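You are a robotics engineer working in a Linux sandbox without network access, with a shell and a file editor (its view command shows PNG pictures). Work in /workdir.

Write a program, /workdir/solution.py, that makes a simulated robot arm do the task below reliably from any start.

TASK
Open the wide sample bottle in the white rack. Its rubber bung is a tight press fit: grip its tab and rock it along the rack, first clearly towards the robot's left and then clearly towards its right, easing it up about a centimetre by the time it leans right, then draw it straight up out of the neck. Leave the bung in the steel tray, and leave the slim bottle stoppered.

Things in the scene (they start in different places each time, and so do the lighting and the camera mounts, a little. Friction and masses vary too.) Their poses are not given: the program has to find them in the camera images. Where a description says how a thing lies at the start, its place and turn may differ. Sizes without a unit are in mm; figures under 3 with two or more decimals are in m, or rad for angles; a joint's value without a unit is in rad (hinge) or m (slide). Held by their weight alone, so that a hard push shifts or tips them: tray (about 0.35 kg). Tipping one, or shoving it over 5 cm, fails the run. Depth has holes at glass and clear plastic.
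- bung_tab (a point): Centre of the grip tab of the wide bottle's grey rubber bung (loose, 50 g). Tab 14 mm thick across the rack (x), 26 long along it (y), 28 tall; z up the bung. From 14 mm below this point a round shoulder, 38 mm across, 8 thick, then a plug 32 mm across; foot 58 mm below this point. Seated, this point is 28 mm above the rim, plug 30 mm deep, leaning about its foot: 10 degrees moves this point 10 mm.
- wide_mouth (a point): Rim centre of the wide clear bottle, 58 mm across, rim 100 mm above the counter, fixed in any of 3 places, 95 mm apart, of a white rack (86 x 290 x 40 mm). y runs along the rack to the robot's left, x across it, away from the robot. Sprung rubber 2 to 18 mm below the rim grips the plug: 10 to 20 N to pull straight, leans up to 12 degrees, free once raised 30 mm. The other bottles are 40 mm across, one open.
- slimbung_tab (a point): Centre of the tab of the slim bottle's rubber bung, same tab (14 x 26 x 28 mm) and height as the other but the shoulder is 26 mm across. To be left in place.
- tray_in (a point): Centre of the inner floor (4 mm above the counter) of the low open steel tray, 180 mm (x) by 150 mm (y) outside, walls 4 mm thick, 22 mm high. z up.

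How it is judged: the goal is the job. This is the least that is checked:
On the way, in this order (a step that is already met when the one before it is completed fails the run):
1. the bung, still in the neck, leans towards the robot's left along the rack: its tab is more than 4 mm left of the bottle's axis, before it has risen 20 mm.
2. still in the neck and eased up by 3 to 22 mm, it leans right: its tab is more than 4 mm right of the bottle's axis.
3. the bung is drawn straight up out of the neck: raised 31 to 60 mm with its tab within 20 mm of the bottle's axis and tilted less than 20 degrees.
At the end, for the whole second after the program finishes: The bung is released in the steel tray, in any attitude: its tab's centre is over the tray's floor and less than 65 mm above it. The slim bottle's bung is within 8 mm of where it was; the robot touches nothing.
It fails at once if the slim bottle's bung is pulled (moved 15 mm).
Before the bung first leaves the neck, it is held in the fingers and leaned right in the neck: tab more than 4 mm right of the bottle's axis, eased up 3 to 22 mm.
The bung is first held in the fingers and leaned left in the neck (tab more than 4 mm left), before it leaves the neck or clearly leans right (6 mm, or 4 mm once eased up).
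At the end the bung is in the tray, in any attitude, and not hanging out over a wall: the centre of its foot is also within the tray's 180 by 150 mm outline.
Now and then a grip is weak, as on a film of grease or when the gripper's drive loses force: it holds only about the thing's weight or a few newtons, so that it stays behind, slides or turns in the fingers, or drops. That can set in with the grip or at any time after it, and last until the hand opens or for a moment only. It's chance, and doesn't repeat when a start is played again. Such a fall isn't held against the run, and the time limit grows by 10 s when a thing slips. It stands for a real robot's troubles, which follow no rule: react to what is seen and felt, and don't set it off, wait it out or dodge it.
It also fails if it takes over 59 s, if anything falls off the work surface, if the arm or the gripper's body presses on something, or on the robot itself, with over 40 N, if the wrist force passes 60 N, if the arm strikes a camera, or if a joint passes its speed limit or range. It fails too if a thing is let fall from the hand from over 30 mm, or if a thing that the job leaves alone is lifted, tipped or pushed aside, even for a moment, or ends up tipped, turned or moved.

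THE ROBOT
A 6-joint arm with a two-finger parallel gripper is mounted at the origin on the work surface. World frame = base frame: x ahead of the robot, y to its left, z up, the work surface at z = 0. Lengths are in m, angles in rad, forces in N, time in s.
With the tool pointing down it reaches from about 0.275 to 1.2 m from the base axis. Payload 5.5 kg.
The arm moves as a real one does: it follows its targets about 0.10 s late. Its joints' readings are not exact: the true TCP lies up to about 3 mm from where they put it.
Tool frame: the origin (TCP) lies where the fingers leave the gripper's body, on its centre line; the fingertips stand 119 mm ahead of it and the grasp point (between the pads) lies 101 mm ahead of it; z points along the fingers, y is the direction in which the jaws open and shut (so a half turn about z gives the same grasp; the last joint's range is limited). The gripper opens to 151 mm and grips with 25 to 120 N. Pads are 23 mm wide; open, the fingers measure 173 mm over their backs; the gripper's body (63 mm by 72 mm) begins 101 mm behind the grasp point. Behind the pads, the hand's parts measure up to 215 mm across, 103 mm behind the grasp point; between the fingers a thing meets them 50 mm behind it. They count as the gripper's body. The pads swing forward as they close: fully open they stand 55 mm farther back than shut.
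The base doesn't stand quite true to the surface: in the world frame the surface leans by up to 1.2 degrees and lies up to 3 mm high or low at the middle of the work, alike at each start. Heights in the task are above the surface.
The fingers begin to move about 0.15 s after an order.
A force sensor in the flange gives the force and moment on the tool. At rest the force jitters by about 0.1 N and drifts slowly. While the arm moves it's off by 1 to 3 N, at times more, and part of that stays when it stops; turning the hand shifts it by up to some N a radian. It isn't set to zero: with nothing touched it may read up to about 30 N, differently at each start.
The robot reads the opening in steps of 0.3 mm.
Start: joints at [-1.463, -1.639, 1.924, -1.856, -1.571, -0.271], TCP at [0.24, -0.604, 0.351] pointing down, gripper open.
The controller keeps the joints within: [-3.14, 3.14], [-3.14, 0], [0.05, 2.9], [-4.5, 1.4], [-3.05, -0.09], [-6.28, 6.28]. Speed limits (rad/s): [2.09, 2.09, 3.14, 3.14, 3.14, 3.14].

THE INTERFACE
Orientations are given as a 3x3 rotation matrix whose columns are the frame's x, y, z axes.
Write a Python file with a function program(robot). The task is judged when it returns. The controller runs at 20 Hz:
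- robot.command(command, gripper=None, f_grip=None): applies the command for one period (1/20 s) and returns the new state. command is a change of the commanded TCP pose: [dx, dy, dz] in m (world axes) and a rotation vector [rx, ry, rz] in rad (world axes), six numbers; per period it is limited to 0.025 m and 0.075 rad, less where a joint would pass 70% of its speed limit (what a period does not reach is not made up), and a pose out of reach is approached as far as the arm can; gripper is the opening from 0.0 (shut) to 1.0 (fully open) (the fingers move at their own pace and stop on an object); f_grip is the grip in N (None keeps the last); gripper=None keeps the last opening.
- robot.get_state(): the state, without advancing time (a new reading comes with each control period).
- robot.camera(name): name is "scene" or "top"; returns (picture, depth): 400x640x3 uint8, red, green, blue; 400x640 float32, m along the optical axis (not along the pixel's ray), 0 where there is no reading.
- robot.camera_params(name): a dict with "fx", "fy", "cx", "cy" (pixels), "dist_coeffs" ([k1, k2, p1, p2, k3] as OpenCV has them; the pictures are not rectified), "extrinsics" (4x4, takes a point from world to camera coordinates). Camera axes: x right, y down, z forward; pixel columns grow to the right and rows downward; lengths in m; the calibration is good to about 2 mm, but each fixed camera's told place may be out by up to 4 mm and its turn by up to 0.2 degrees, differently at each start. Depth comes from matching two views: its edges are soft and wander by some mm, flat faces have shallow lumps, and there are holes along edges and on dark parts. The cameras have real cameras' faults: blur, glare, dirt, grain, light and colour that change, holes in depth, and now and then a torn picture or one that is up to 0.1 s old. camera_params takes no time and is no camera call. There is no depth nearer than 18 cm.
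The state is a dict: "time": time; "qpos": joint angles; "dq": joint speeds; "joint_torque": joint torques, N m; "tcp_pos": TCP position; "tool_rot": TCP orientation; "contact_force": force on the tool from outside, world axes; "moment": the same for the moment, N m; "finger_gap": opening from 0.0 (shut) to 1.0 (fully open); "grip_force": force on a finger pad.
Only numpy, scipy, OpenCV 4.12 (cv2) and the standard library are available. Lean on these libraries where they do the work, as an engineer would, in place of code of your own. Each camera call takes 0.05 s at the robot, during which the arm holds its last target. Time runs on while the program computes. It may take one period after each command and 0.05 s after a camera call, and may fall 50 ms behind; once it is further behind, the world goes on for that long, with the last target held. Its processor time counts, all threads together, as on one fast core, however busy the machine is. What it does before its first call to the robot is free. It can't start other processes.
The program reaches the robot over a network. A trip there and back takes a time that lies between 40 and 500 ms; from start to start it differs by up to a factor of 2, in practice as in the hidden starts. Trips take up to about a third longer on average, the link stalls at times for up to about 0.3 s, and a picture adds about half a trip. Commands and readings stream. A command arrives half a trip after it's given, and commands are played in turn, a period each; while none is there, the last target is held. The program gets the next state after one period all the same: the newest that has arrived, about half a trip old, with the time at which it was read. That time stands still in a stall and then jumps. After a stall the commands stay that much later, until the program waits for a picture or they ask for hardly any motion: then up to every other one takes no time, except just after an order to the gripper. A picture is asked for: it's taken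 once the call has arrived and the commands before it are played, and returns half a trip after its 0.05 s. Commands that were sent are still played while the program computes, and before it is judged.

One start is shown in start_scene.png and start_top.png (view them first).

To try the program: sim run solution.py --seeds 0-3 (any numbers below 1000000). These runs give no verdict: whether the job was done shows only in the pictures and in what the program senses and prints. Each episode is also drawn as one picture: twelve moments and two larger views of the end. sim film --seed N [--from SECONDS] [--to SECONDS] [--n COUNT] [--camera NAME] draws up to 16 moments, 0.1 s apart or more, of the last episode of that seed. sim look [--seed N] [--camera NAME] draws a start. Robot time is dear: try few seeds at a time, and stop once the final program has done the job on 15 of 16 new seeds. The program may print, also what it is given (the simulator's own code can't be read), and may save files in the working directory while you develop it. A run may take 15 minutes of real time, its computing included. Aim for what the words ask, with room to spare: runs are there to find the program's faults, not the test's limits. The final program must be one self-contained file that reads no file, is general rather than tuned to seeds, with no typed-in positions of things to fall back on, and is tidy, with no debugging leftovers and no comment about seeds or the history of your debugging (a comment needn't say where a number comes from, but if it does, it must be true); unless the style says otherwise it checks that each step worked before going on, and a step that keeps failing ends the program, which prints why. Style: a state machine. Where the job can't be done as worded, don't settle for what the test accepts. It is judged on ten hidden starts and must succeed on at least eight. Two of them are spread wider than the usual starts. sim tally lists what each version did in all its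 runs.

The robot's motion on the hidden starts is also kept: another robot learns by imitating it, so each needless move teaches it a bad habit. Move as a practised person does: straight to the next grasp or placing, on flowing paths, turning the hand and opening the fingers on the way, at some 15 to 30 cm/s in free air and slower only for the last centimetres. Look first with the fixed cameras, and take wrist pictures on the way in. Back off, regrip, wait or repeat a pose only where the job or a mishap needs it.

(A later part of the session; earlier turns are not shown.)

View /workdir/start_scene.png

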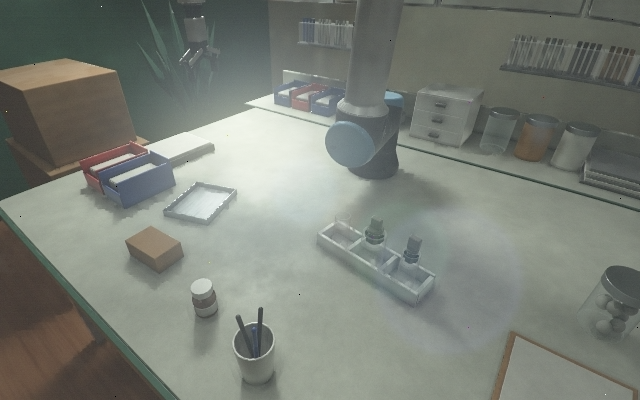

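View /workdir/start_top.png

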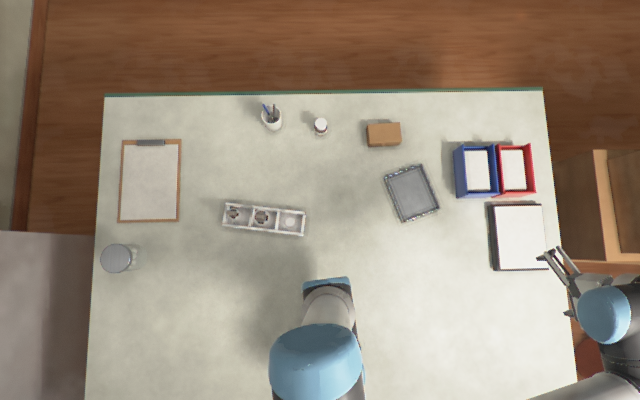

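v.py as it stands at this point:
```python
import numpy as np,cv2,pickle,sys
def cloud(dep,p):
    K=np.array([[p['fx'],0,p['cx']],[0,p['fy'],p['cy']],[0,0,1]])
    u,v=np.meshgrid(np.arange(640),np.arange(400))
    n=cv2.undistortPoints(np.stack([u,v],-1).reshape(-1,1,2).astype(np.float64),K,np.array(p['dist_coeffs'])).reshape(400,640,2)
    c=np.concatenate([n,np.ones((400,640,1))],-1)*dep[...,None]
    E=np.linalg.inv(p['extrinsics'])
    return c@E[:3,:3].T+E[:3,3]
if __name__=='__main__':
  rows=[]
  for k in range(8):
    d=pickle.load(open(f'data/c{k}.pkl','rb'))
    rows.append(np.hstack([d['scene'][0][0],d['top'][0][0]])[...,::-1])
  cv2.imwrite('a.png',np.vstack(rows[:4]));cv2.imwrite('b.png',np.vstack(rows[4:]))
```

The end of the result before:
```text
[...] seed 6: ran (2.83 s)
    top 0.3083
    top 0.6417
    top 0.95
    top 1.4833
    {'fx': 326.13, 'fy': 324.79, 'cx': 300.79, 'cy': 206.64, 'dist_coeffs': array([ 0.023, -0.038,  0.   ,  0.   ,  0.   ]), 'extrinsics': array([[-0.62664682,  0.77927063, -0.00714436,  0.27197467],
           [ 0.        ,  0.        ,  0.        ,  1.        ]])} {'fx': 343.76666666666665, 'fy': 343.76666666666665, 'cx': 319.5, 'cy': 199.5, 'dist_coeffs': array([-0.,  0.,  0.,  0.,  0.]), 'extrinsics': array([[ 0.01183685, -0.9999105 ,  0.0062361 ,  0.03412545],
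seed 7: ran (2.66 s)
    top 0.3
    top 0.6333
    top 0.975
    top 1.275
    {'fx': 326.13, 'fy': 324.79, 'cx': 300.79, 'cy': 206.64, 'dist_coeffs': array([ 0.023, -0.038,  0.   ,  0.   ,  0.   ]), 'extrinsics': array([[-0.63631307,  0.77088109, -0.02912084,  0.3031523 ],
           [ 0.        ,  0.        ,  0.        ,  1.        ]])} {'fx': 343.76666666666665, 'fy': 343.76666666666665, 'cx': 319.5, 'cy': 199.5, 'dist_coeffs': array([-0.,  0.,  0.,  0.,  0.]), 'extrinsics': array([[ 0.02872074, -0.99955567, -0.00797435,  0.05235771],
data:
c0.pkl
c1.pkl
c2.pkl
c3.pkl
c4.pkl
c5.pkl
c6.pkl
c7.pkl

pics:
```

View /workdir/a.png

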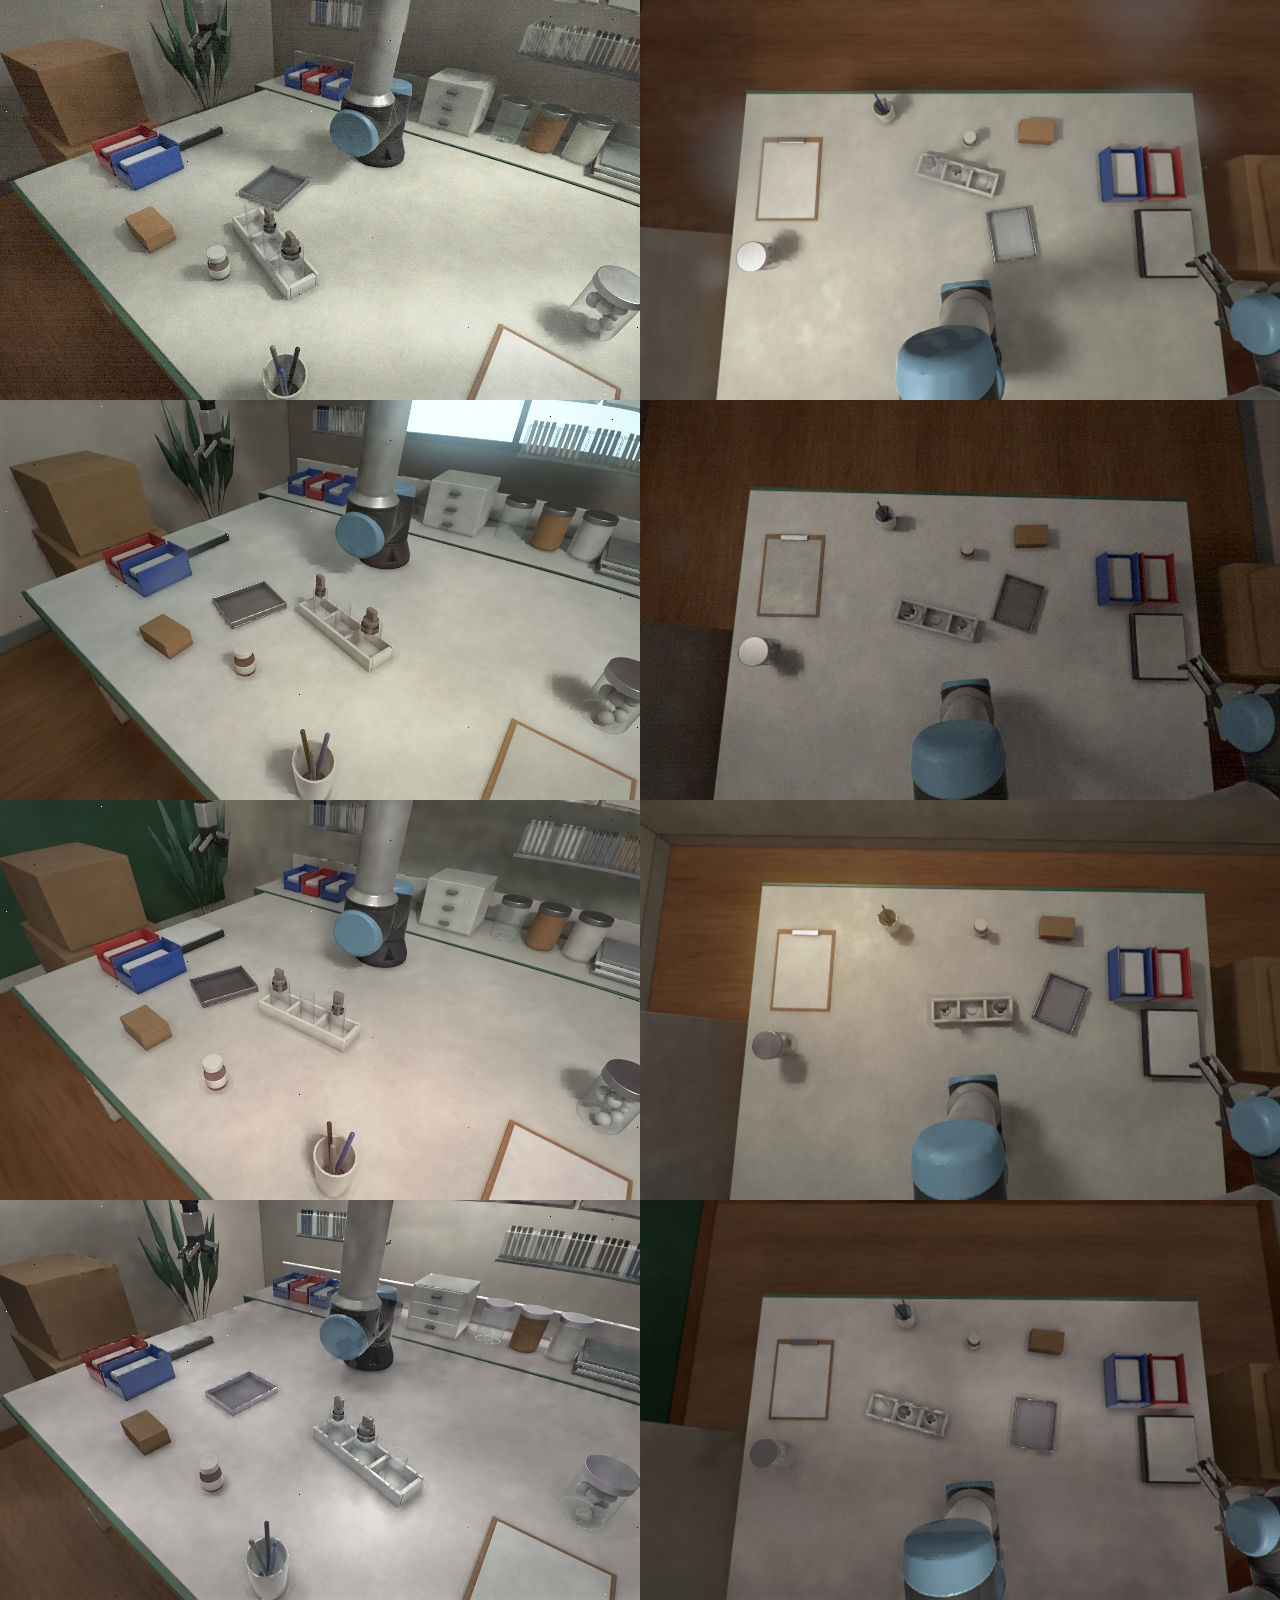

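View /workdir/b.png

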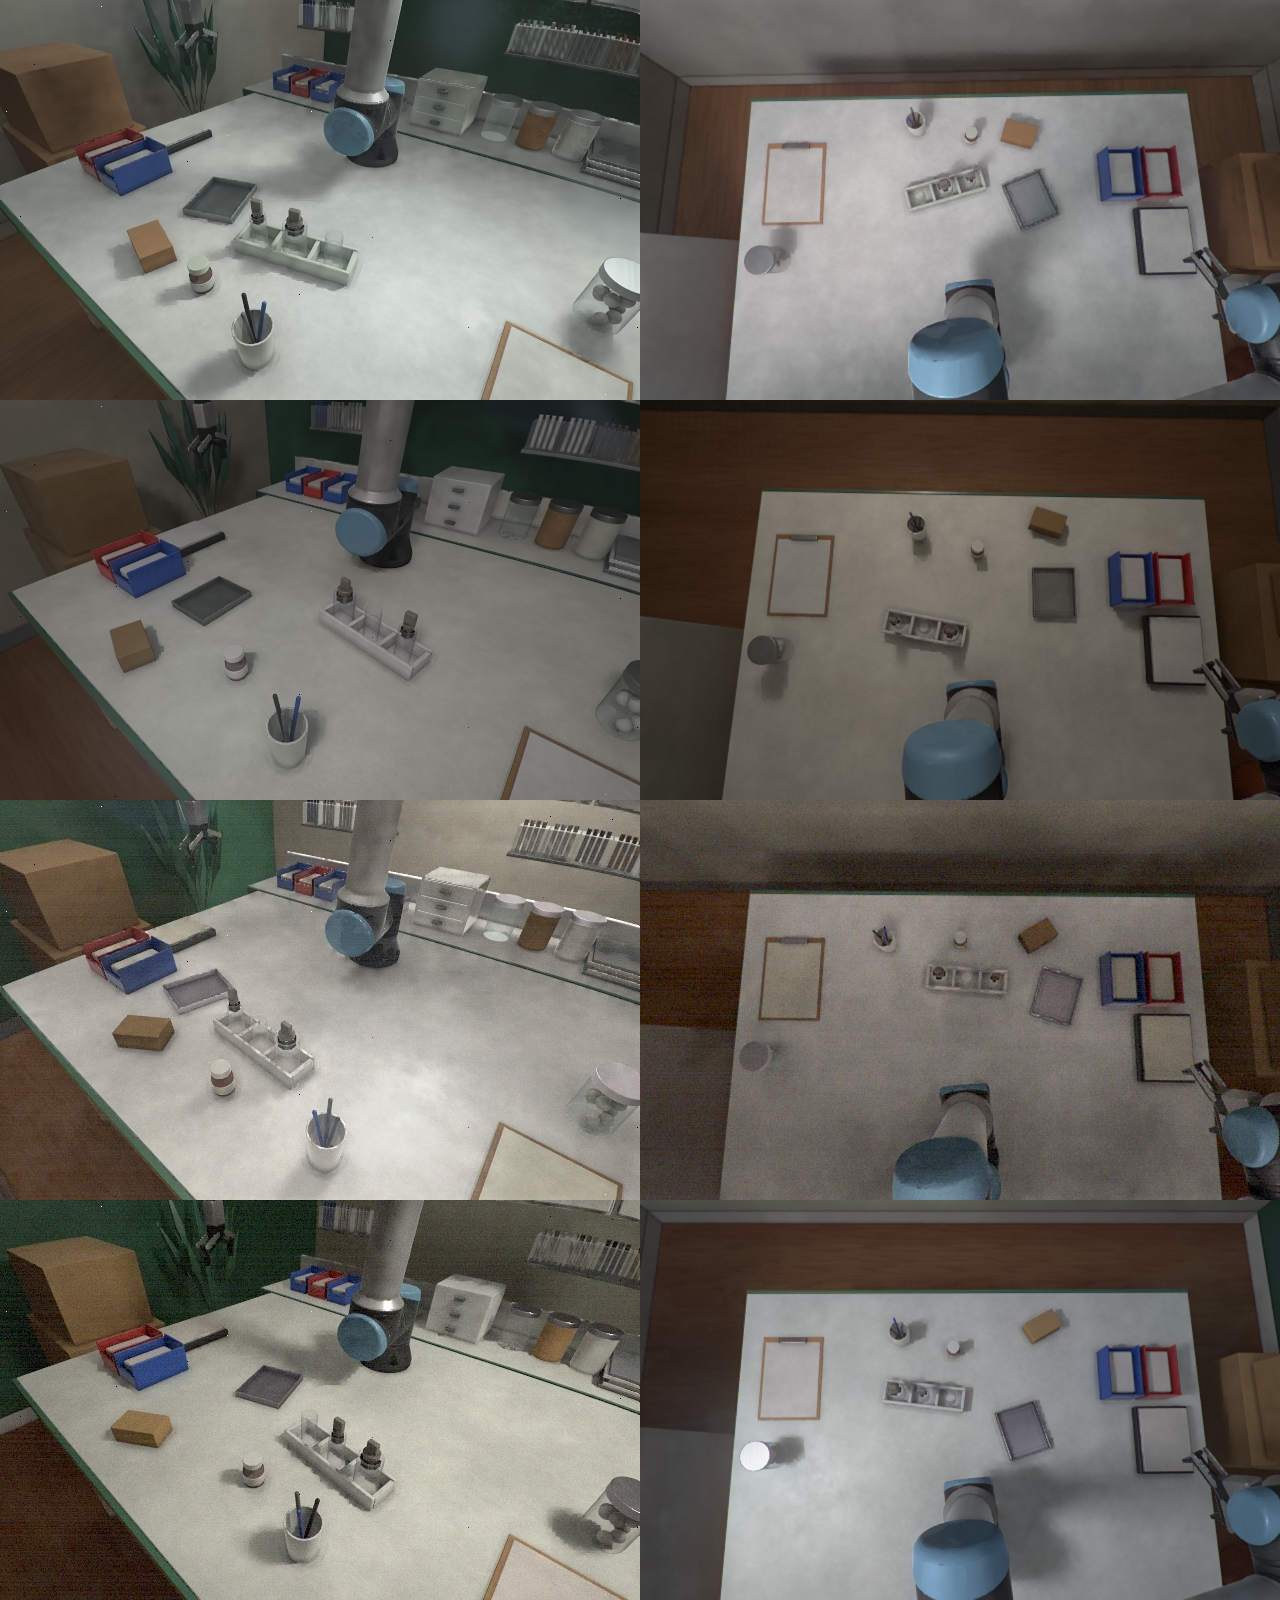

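```bash
cd /workdir; cat > v2.py <<'E'
from v import *
def plane(P,ok):
    m=ok&(P[...,0]>.25)&(P[...,0]<.85)&(abs(P[...,1])<.5)&(abs(P[...,2])<.03)
    Q=P[m];A=np.c_[Q[:,:2],np.ones(len(Q))];w=np.ones(len(Q),bool)
    for t in (.01,.006,.004,.004):
        c=np.linalg.lstsq(A[w],Q[w,2],rcond=None)[0];r=Q[:,2]-A@c;w=abs(r)<t
    return c,r[w].std()
if __name__=='__main__':
  rows=[]
  for k in range(8):
    d=pickle.load(open(f'data/c{k}.pkl','rb'));r=[]
    for n in('scene','top'):
        dep=d[n][0][1];P=cloud(dep,d[n+'_p']);c,s=plane(P,dep>0);print(k,n,c.round(4),s.round(4), np.linalg.inv(d[n+'_p']['extrinsics'])[:3,3].round(3))
        h=P[...,2]-P[...,:2]@c[:2]-c[2]
        im=cv2.applyColorMap(np.clip((h+.01)/.16*255,0,255).astype(np.uint8),cv2.COLORMAP_TURBO);im[dep==0]=0
        im=im[130:330,140:460] if n=='scene' else im[100:300,200:520]
        r.append(cv2.resize(im,None,fx=3,fy=3,interpolation=0))
    rows.append(np.hstack(r))
  cv2.imwrite('a.png',np.vstack(rows[:3]));cv2.imwrite('b.png',np.vstack(rows[4:7]))
E
python3 v2.py
```

View /workdir/a.png

```text
0 scene [ 0.0047 -0.0019  0.0018] 0.0017 [1.015 0.481 0.614]
0 top [ 0.0075 -0.0033 -0.0078] 0.0021 [0.337 0.05  1.227]
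1 scene [ 0.0086 -0.0006 -0.0098] 0.0017 [1.035 0.486 0.602]
1 top [ 0.01   -0.0047 -0.0062] 0.0021 [0.332 0.078 1.253]
2 scene [ 0.0087 -0.0063 -0.0059] 0.0017 [1.033 0.47  0.604]
2 top [ 0.0087 -0.0065 -0.0013] 0.0021 [0.345 0.061 1.254]
3 scene [ 0.0055 -0.0031 -0.0016] 0.0017 [1.031 0.495 0.601]
3 top [ 0.0064 -0.0055 -0.0048] 0.0021 [0.323 0.047 1.254]
4 scene [ 0.0089 -0.0024 -0.0074] 0.0017 [1.017 0.459 0.578]
4 top [ 0.0068 -0.0011 -0.0066] 0.0021 [0.322 0.06  1.25 ]
5 scene [ 0.0062 -0.004  -0.004 ] 0.0017 [1.01  0.462 0.577]
5 top [ 0.0105 -0.0052 -0.0091] 0.0021 [0.319 0.052 1.233]
6 scene [ 0.0104 -0.0052 -0.0057] 0.0017 [1.016 0.474 0.607]
6 top [ 0.0097 -0.0084  0.0008] 0.0021 [0.359 0.046 1.242]
7 scene [ 0.0066 -0.0052 -0.0045] 0.0017 [1.02  0.468 0.601]
7 top [ 0.006  -0.004  -0.0054] 0.0021 [0.331 0.073 1.241]
```

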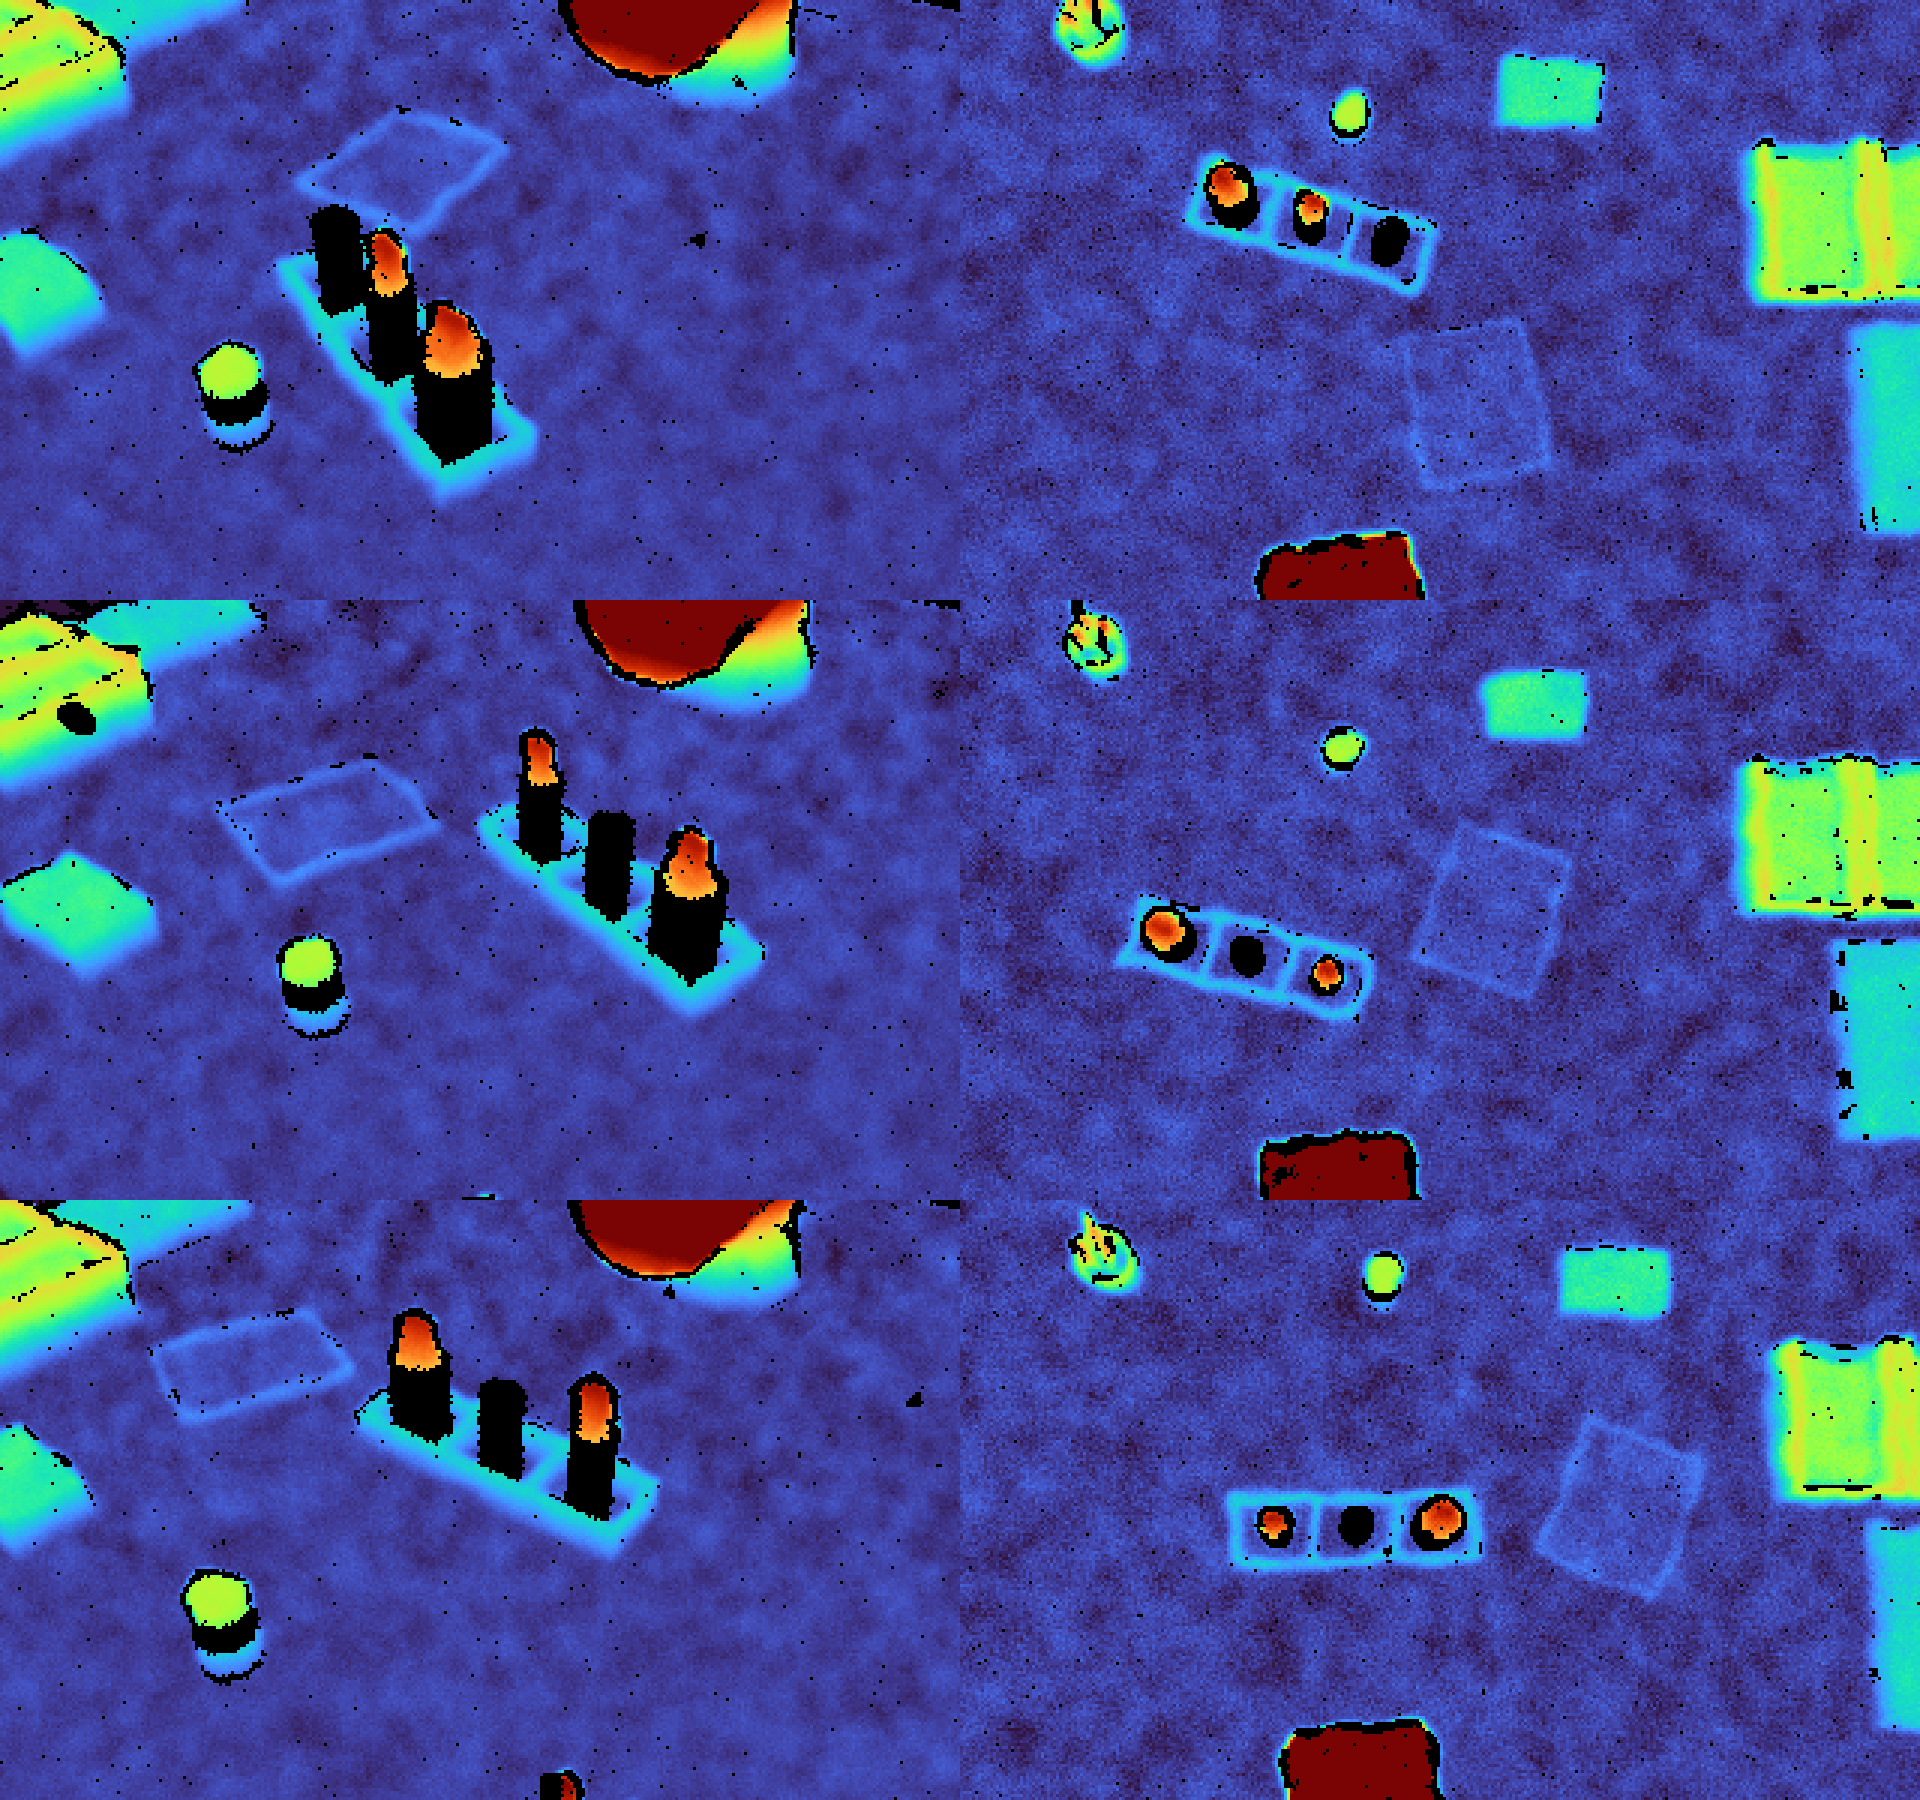

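```bash
cd /workdir; cat > v3.py <<'E'
from v2 import *
from scipy import ndimage as ni
rows=[]
for k in range(8):
    d=pickle.load(open(f'data/c{k}.pkl','rb'));r=[]
    for n in('scene','top'):
        dep=d[n][0][1];P=cloud(dep,d[n+'_p']);c,s=plane(P,dep>0)
        h=P[...,2]-P[...,:2]@c[:2]-c[2]
        m=(dep>0)&(h>.105)&(h<.15)&(P[...,0]>.3)&(P[...,0]<.72)&(abs(P[...,1])<.45)
        L,N=ni.label(m);sz=ni.sum(m,L,range(1,N+1));o=np.argsort(-sz)[:2]+1
        for j in o:
            for f in range(4):
                P2=cloud(d[n][f][1],d[n+'_p']);h2=P2[...,2]-P2[...,:2]@c[:2]-c[2]
                mm=ni.binary_dilation(L==j,iterations=3)&(d[n][f][1]>0)&(h2>.1)
                print(k,n,f,mm.sum(),(P2[mm].mean(0)*1000).round(1),(P2[mm&(h2>.125)].mean(0)*1000).round(1),(np.percentile(h2[mm],95)*1000).round(1)) if k<3 else 0
        y,x=[int(a) for a in ni.center_of_mass(L==o[0])]
        R=24 if n=='scene' else 16
        sl=np.s_[y-R:y+R,x-R:x+R]
        img=np.mean([a[0] for a in d[n]],0)[sl];img=(img-img.min())/(img.max()-img.min())*255
        r.append(cv2.resize(img.astype(np.uint8)[...,::-1],(240,240),interpolation=0))
        for f in (0,1):
            dep=d[n][f][1];P=cloud(dep,d[n+'_p']);h=P[...,2]-P[...,:2]@c[:2]-c[2]
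            im=cv2.applyColorMap(np.clip((h-.08)/.07*255,0,255).astype(np.uint8),cv2.COLORMAP_TURBO);im[dep==0]=0
            r.append(cv2.resize(im[sl],(240,240),interpolation=0))
    rows.append(np.hstack(r))
cv2.imwrite('a.png',np.vstack(rows))
E
python3 v3.py
```

View /workdir/a.png

```text
0 scene 0 270 [653.9 146.4 123.6] [651.3 144.9 138.2] 139.7
0 scene 1 275 [653.5 146.6 122.9] [651.4 144.4 138.7] 139.0
0 scene 2 255 [654.2 146.1 122.8] [652.2 143.8 137.7] 138.5
0 scene 3 273 [654.1 146.4 123.2] [651.4 143.4 138.6] 138.9
0 scene 0 154 [623.2  53.4 125.8] [624.   53.  137.3] 138.3
0 scene 1 149 [624.8  55.1 125.5] [625.4  54.4 137.5] 137.5
0 scene 2 153 [625.8  55.9 128.1] [624.7  54.2 139. ] 140.0
0 scene 3 148 [624.9  54.3 125.7] [625.3  52.9 138.2] 138.7
0 top 0 95 [650.7 146.1 116.6] [655.6 148.3 130.4] 138.9
0 top 1 88 [652.3 147.  116.3] [657.2 147.4 130.7] 139.4
0 top 2 110 [651.  144.7 116.5] [656.1 148.1 129.4] 138.4
0 top 3 104 [649.9 143.6 113.8] [654.6 146.1 128.9] 137.4
0 top 0 46 [626.9  50.7 118.1] [629.2  49.  131.5] 139.7
0 top 1 46 [625.8  51.  117.7] [628.   49.4 130. ] 137.5
0 top 2 48 [626.3  50.2 116.2] [629.3  49.  129.2] 138.7
0 top 3 46 [625.5  49.5 116.4] [626.9  49.7 131.2] 139.3
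1 scene 0 210 [487.2 220.2 113.4] [485.1 218.3 128.3] 139.6
1 scene 1 234 [487.8 221.1 113.3] [484.8 217.9 127.7] 139.9
1 scene 2 218 [486.8 220.5 113. ] [484.7 218.2 127.3] 137.6
1 scene 3 224 [487.3 220.6 113.6] [484.2 217.7 128.5] 139.1
1 scene 0 105 [440.3  36.8 113.4] [440.4  34.6 125.6] 135.9
1 scene 1 118 [441.2  37.  115.9] [439.6  34.3 127.3] 137.9
1 scene 2 99 [441.4  35.9 114.6] [440.4  34.2 126.8] 137.3
1 scene 3 116 [438.6  35.9 114.7] [436.8  33.6 126. ] 136.4
1 top 0 107 [487.3 217.  115.8] [488.6 218.9 128.6] 135.3
1 top 1 111 [487.8 217.6 114.2] [489.7 219.1 128.4] 133.2
1 top 2 107 [486.1 216.8 116.3] [488.2 219.1 129.2] 135.6
1 top 3 103 [487.4 217.7 113.8] [490.3 221.  128.6] 133.6
1 top 0 47 [442.7  35.8 121.9] [444.7  36.1 131.7] 137.9
1 top 1 37 [442.9  36.  122.5] [444.6  34.9 130.4] 138.8
1 top 2 37 [442.2  34.  122.5] [444.6  33.8 130.9] 138.5
1 top 3 38 [443.5  36.1 122.6] [445.9  35.4 133.3] 140.7
2 scene 0 172 [490.9 -62.2 116.9] [486.5 -65.3 131.3] 137.0
2 scene 1 167 [491.1 -61.6 116.4] [487.7 -65.4 130.7] 136.3
2 scene 2 168 [490.4 -61.8 116.3] [487.4 -65.6 130.8] 135.9
2 scene 3 159 [492.7 -60.6 117.4] [489.9 -63.6 131.4] 137.4
2 scene 0 160 [480.  126.1 120.2] [477.6 124.9 132.4] 141.3
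2 scene 1 169 [479.8 125.4 119.6] [477.9 123.5 131.4] 141.0
2 scene 2 145 [481.2 124.7 120.3] [479.5 124.5 131.2] 140.1
2 scene 3 147 [482.5 125.7 120.4] [481.6 124.2 131.5] 140.3
2 top 0 114 [484.  -64.9 124. ] [489.9 -66.  136.1] 138.5
2 top 1 105 [485.3 -64.  122.8] [492.2 -66.6 136. ] 136.8
2 top 2 114 [484.2 -64.8 123.3] [489.2 -65.3 135.9] 136.8
2 top 3 114 [484.  -64.1 123.6] [489.9 -64.6 136.8] 139.0
2 top 0 47 [475.2 119.3 128. ] [478.3 119.9 135.9] 141.0
2 top 1 56 [474.2 120.6 125.2] [475.9 120.4 134. ] 137.0
2 top 2 53 [475.4 120.3 124.3] [478.  121.5 135.1] 138.2
2 top 3 52 [474.5 119.6 124.6] [475.8 120.5 134.1] 139.1
```

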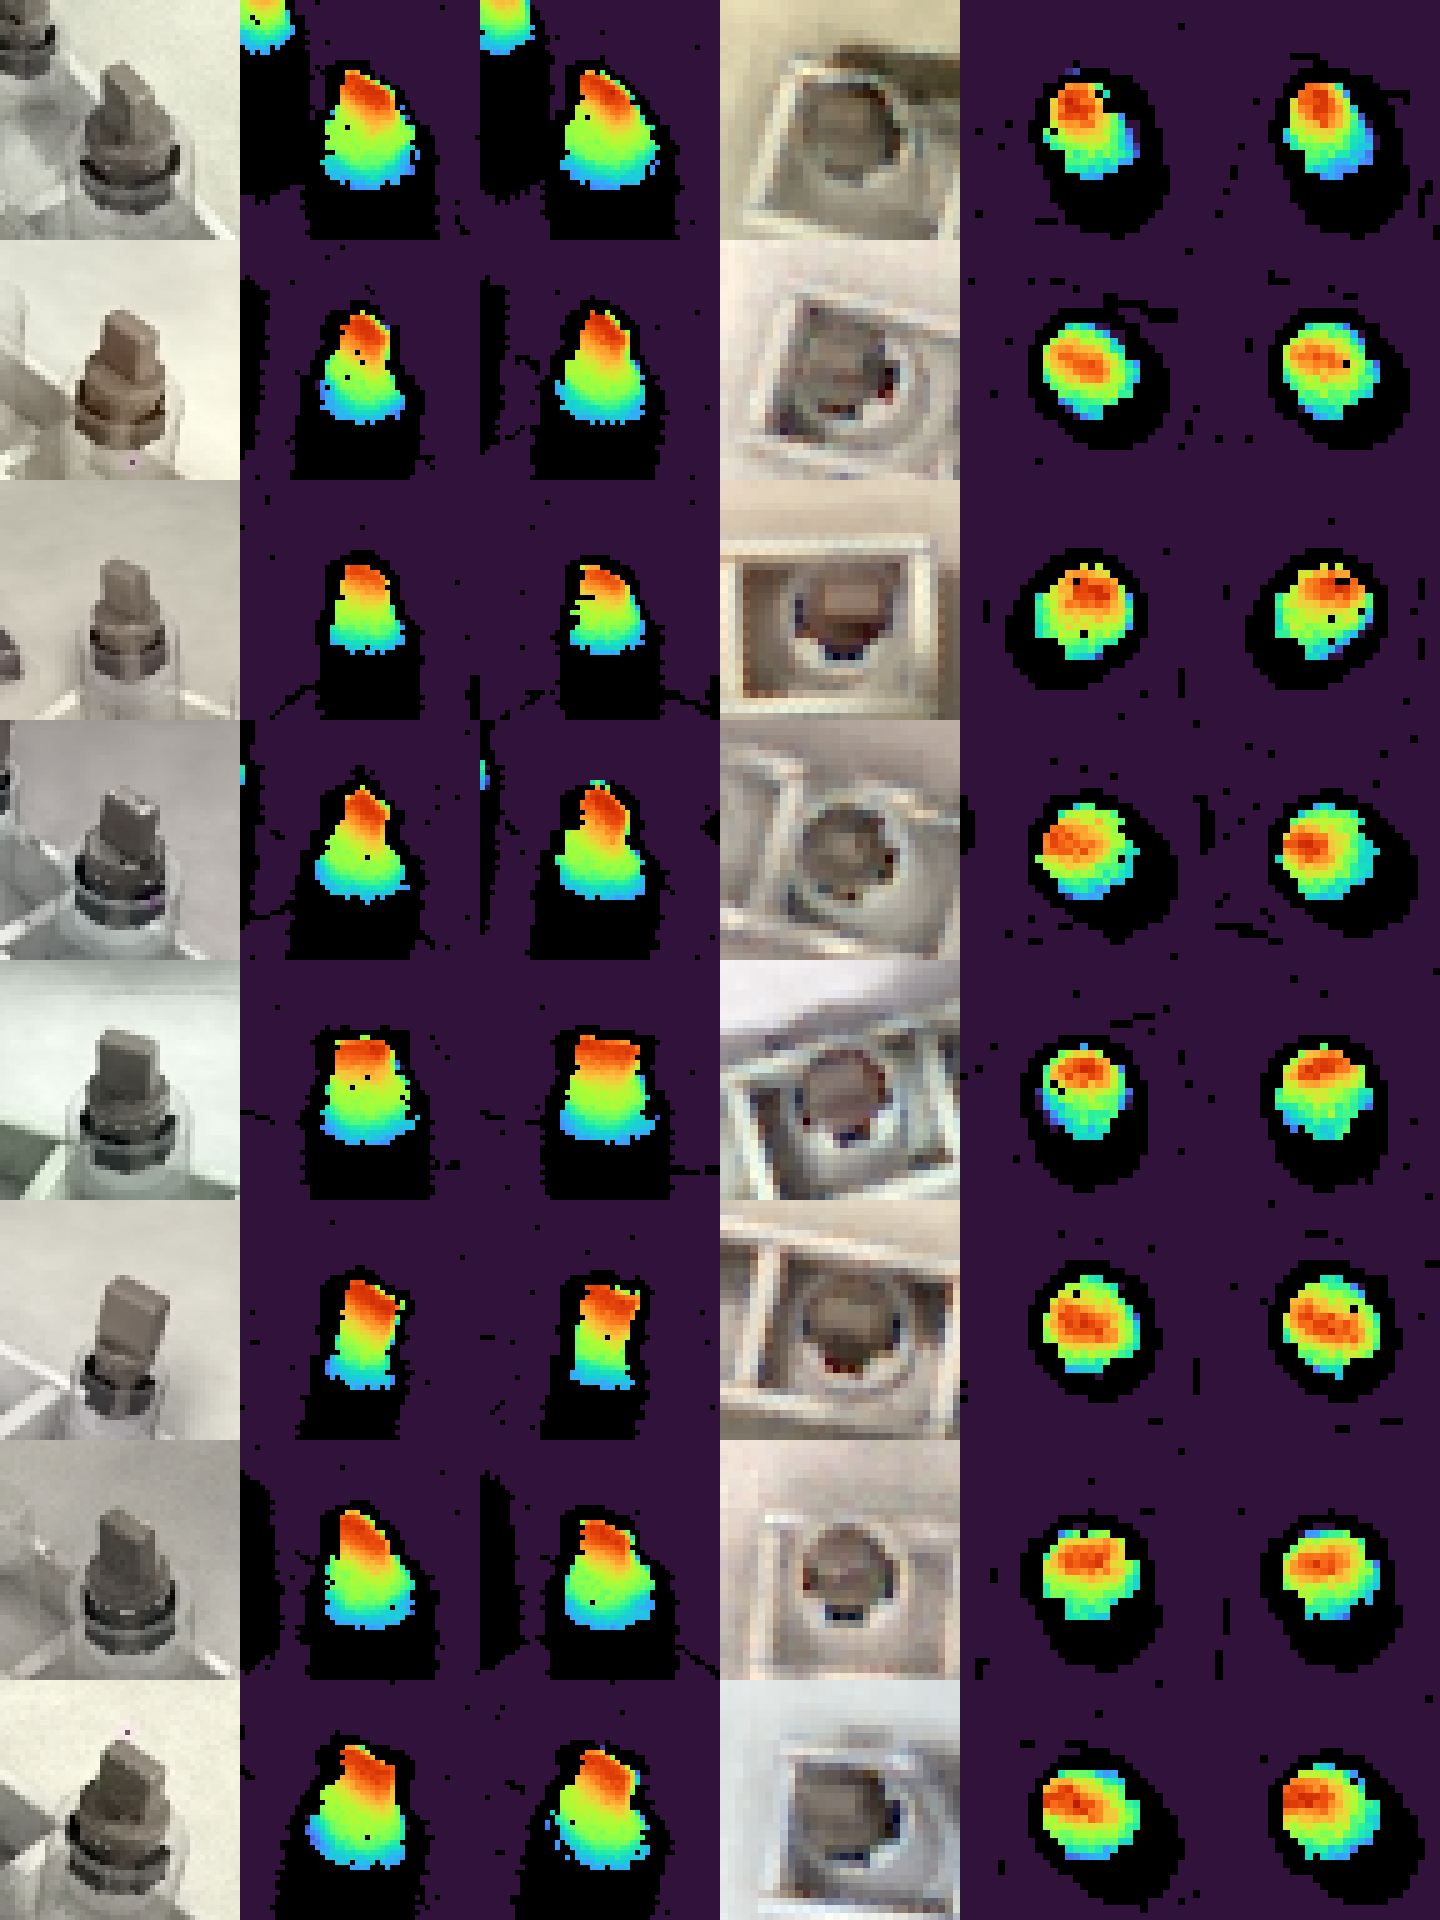

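```bash
cd /workdir; cat > per.py <<'E'
import cv2
import numpy as np
from scipy import ndimage, optimize
from scipy.spatial.transform import Rotation

# Sizes of the things, from the task.
RACK_SIZE = (0.086, 0.290)
RACK_PITCH = 0.095
TRAY_SIZE = (0.180, 0.150)
RIM_HEIGHT = 0.100
TAB_HEIGHT = 0.128

# Height maps cover the part of the counter in front of the robot.
MAP_ORIGIN = np.array([0.15, -0.75])
MAP_CELL = 0.004
MAP_SHAPE = (225, 375)


class Failure(Exception):
    """A step that cannot be done; the text says why."""


def axes(yaw):
    """Columns: the x and y axes of a frame turned by yaw."""
    return np.array([[np.cos(yaw), -np.sin(yaw)], [np.sin(yaw), np.cos(yaw)]])


class Camera:
    """A fixed depth camera, giving points as (x, y, height above the counter)."""

    def __init__(self, robot, name):
        self.robot, self.name = robot, name
        p = robot.camera_params(name)
        matrix = np.array([[p["fx"], 0, p["cx"]], [0, p["fy"], p["cy"]], [0, 0, 1]])
        pixels = np.mgrid[:640, :400].T.reshape(-1, 1, 2).astype(np.float32)
        rays = cv2.undistortPoints(pixels, matrix, np.asarray(p["dist_coeffs"], float))[:, 0]
        pose = np.linalg.inv(p["extrinsics"])
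        self.rays = (np.c_[rays, np.ones(len(rays))] @ pose[:3, :3].T).astype(np.float32)
        self.origin = pose[:3, 3].astype(np.float32)
        self.focal = p["fx"]
        self.plane = None

    def look(self, frames=1):
        """Returns the points seen and the area each one covers."""
        depth = np.concatenate([self.robot.camera(self.name)[1].ravel() for _ in range(frames)])
        points = np.tile(self.rays, (frames, 1)) * depth[:, None] + self.origin
        cell = (points[:, :2] - MAP_ORIGIN) / MAP_CELL
        keep = (depth > 0) & (points[:, 2] > -0.04)
        for k in range(2):
            keep &= (cell[:, k] > 0) & (cell[:, k] < MAP_SHAPE[k] - 1)
        points = points[keep].astype(float)
        if self.plane is None:
            self.plane = fit_counter(points[::15])
        points[:, 2] -= points[:, :2] @ self.plane[:2] + self.plane[2]
        return points, (depth[keep] / self.focal) ** 2 / frames


def fit_counter(points):
    """Fits z = a x + b y + c to the counter, leaving out what stands on it."""
    design = np.c_[points[:, :2], np.ones(len(points))]
    plane = np.zeros(3)
    for band in (0.025, 0.010, 0.006, 0.004, 0.004):
        near = np.abs(points[:, 2] - design @ plane) < band
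        if near.sum() < 200:
            raise Failure("the counter is not seen")
        plane = np.linalg.lstsq(design[near], points[near, 2], rcond=None)[0]
    return plane


def cell_index(points):
    return np.ravel_multi_index(np.rint((points[:, :2] - MAP_ORIGIN) / MAP_CELL).astype(int).T, MAP_SHAPE)


def height_map(points, ceiling):
    """Smoothed mean height per cell, capped at ceiling; unseen cells count as bare counter."""
    index, cells = cell_index(points), np.prod(MAP_SHAPE)
    total, count = (
        cv2.GaussianBlur(np.bincount(index, w, cells).reshape(MAP_SHAPE).astype(np.float32), (0, 0), 0.8)
        for w in (np.minimum(points[:, 2], ceiling), None))
    return total / (count + 0.02)


def wall_distance(local, size):
    """Signed distance from a rectangle's outline, negative inside."""
    return np.max(np.abs(local) - np.array(size) / 2, axis=-1)


def tray_shape(local):
    d = wall_distance(local, TRAY_SIZE) + 0.002
    return np.maximum(np.exp(-0.5 * (d / 0.006) ** 2), 0.25 * (d < 0))


def rack_shape(local):
    d = wall_distance(local, RACK_SIZE) + 0.003
    dividers = np.where(d < 0, np.abs(local[..., 1]) - RACK_PITCH / 2, 1.0)
    return np.exp(-0.5 * (np.minimum(np.abs(d), np.abs(dividers)) / 0.006) ** 2)


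def find_outline(heights, shape, size):
    """Best match of a walled thing in a height map: centre, yaw within a quarter turn, correlation."""
    half = np.array(size) / 2 + 0.016
    coarse, cell = cv2.pyrDown(heights), 2 * MAP_CELL
    best = (-1.0, None)
    for yaw in np.radians(np.arange(-90, 90, 5)):
        n = np.ceil(np.abs(axes(yaw)) @ half / cell).astype(int)
        local = np.moveaxis(np.mgrid[-n[0]:n[0] + 1, -n[1]:n[1] + 1], 0, -1) * cell @ axes(yaw)
        mask = np.all(np.abs(local) < half, axis=-1).astype(np.float32)
        score = cv2.matchTemplate(coarse, shape(local).astype(np.float32), cv2.TM_CCOEFF_NORMED, mask=mask)
        score[~(score <= 1)] = 0
        peak = np.unravel_index(score.argmax(), score.shape)
        if score[peak] > best[0]:
            best = (score[peak], np.r_[MAP_ORIGIN + (peak + n) * cell, yaw])

    local = np.mgrid[-half[0]:half[0]:MAP_CELL, -half[1]:half[1]:MAP_CELL].reshape(2, -1).T
    model = shape(local)

    def mismatch(pose):
        cells = (pose[:2] + local @ axes(pose[2]).T - MAP_ORIGIN) / MAP_CELL
        return -np.corrcoef(model, ndimage.map_coordinates(heights, cells.T, order=1))[0, 1]

    simplex = best[1] + np.r_[np.zeros((1, 3)), np.diag([0.004, 0.004, 0.04])]
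    fit = optimize.minimize(mismatch, best[1], method="Nelder-Mead",
                            options={"initial_simplex": simplex, "xatol": 3e-4, "fatol": 1e-3})
    return fit.x[:2], (fit.x[2] + np.pi / 2) % np.pi - np.pi / 2, -fit.fun
E
cat > t1.py <<'E'
from per import *
import pickle,time
np.set_printoptions(precision=1,suppress=True)
class R:
    def __init__(s,k): s.d=pickle.load(open(f'data/c{k}.pkl','rb'));s.i=0
    def camera_params(s,n): return s.d[n+'_p']
    def camera(s,n): s.i+=1; return s.d[n][s.i%4]
if __name__=='__main__':
 ims=[]
 for k in range(8):
    r=R(k);t=time.process_time();cams=[Camera(r,n) for n in('scene','top')]
    V=[c.look(2) for c in cams];t1=time.process_time()
    P=np.vstack([v[0] for v in V])
    H=height_map(P[P[:,2]<.06],.04);rk=find_outline(H,rack_shape,RACK_SIZE)
    H2=height_map(P,.02);tr=find_outline(H2,tray_shape,TRAY_SIZE)
    print(k,'t',round(t1-t,2),round(time.process_time()-t1,2),'rack',rk[0]*1e3,np.degrees(rk[1]).round(1),rk[2].round(2),'tray',tr[0]*1e3,np.degrees(tr[1]).round(1),tr[2].round(2))
    for (p,a),c in zip(V,cams):
        r1=find_outline(height_map(p[p[:,2]<.06],.04),rack_shape,RACK_SIZE);t1=find_outline(height_map(p,.02),tray_shape,TRAY_SIZE)
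        print('   ',c.name,(r1[0]-rk[0])*1e3,np.degrees(r1[1]).round(1),r1[2].round(2),(t1[0]-tr[0])*1e3,t1[2].round(2),'z',round(1e3*(c.plane@np.r_[rk[0],1]),1))
        l=(p[:,:2]-rk[0])@axes(rk[1])
        for s in(-1,0,1):
            q=l-[0,s*.095];m=(np.hypot(*q.T)<.035)&(p[:,2]>.1)&(p[:,2]<.155)
            if m.sum()>5: print('       ',s,int(a[m].sum()*1e6),q[m].mean(0)*1e3,q[m&(p[:,2]>.125)].mean(0)*1e3)
    ims.append(np.hstack([H/.04,H2/.02]))
 cv2.imwrite('a.png',np.clip(np.vstack([np.hstack(ims[i:i+2]) for i in(0,2,4,6)])*255,0,255).astype(np.uint8))
E
python3 t1.py
```

View /workdir/a.png

```text
0 t 0.43 0.53 rack [625.9  51.9] -15.5 0.58 tray [ 412.3 -142.3] 8.4 0.79
    scene [-9.7 -3.7] -16.8 0.5 [-8.9 -4.2] 0.7 z 4.6
        0 795 [-1.5  3.6] [-1.5  2. ]
        1 1179 [1.8 3.7] [0.3 0.7]
    top [5.5 0. ] -17.1 0.76 [4.4 1.8] 0.64 z -3.3
        0 513 [ 0.7 -1.7] [ 2.8 -1.9]
        1 1109 [-1.4  1.1] [2.6 4.7]
1 t 0.37 0.43 rack [465.1 125.7] -12.7 0.59 tray [ 529.9 -173.5] -17.6 0.73
    scene [-12.2  -3.3] -13.8 0.54 [-7.7 -3. ] 0.71 z -5.9
        -1 792 [-3.5  3. ] [-4.5  0.3]
        1 1224 [1.4 2.9] [-1.1 -0.6]
    top [ 3.9 -0.4] -13.5 0.77 [7.5 0.1] 0.68 z -2.0
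        -1 462 [-1.8  2.6] [0.3 2.9]
        1 1155 [ 1.7 -0.6] [2.8 1.8]
2 t 0.34 0.53 rack [481.6  27.4] 3.4 0.74 tray [ 515.2 -296.9] -20.8 0.79
    scene [-5.3 -4.2] 3.1 0.59 [-6.  -2.4] 0.65 z -2.1
        -1 1270 [4.  5.7] [0.4 2.1]
        1 962 [5.  2.8] [2.9 1.6]
    top [1.2 1. ] 2.9 0.8 [2.8 0.2] 0.71 z 2.6
        -1 1254 [-3.1  3.1] [2.8 2. ]
        1 540 [-1.2 -2.7] [ 1.1 -2.1]
3 t 0.32 0.53 rack [485.6 249.8] -14.4 0.73 tray [ 458.6 -210.6] -6.8 0.76
    scene [-5.9 -1.2] -14.3 0.63 [-5.3 -4.8] 0.7 z 0.4
        -1 766 [4.2 4.9] [3.4 3.4]
        0 1242 [6.7 6.3] [3.3 3.1]
    top [ 2.3 -0.1] -14.8 0.74 [2.1 1.4] 0.68 z -2.5
        -1 519 [-2.4 -0.5] [-0.   0.8]
        0 1235 [-1.9 -2.7] [-3.1  1.6]
4 t 0.28 0.54 rack [581.7 103. ] 15.4 0.69 tray [ 538.3 -211.4] 22.9 0.79
    scene [-3.8 -7. ] 15.2 0.65 [-3.6 -6.6] 0.72 z -2.5
        -1 913 [4.5 0.4] [ 3.4 -1.5]
        0 1247 [5.8 1.1] [ 3.  -0.3]
    top [1.2 5.6] 15.1 0.74 [1.  4.9] 0.68 z -2.6
        -1 629 [-5.3  8.2] [-2.5  9.5]
        0 1172 [-5.7  5.1] [-0.2  4. ]
5 t 0.29 0.54 rack [429.6 188.6] -8.8 0.74 tray [ 572.9 -275.1] 0.8 0.79
    scene [-7.3 -2.1] -9.1 0.61 [-6.7 -3.7] 0.73 z -2.1
        -1 1313 [1.6 4.8] [-0.3  2. ]
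        1 895 [3.8 2.5] [2.7 1.8]
    top [2.  0.2] -8.9 0.78 [6.  0.3] 0.73 z -5.4
        -1 1255 [-1.9 -0.7] [-1.6  1.8]
        1 581 [ 1.4 -3.4] [ 2.9 -2.8]
6 t 0.29 0.54 rack [616.8  15.8] -3.7 0.76 tray [ 560.5 -311.8] -15.6 0.79
    scene [-2.5 -1.3] -4.4 0.6 [-3.1 -4.9] 0.65 z 0.4
        -1 834 [4.3 5.3] [3.6 4. ]
        1 1185 [7.7 7.5] [5.9 5.7]
    top [0.2 0. ] -3.8 0.74 [1.  0.7] 0.7 z 6.6
        -1 570 [-6.3  4.1] [-4.7  4.4]
        1 1232 [-6.3  0.7] [-3.2  1.3]
7 t 0.29 0.53 rack [544.7 171. ] -7.2 0.71 tray [ 416.4 -184.5] 17.3 0.75
    scene [-5.5 -4.5] -7.4 0.63 [-4.9 -6.8] 0.74 z -1.7
        0 824 [5.1 3. ] [4.8 1.7]
        1 1207 [6.7 3.2] [4.6 1.4]
    top [2.4 1.5] -7.3 0.74 [0.9 4.1] 0.61 z -2.5
        0 629 [-2.   0.6] [0.4 0.5]
        1 1222 [-2.3 -0.6] [-0.3  3.4]
```

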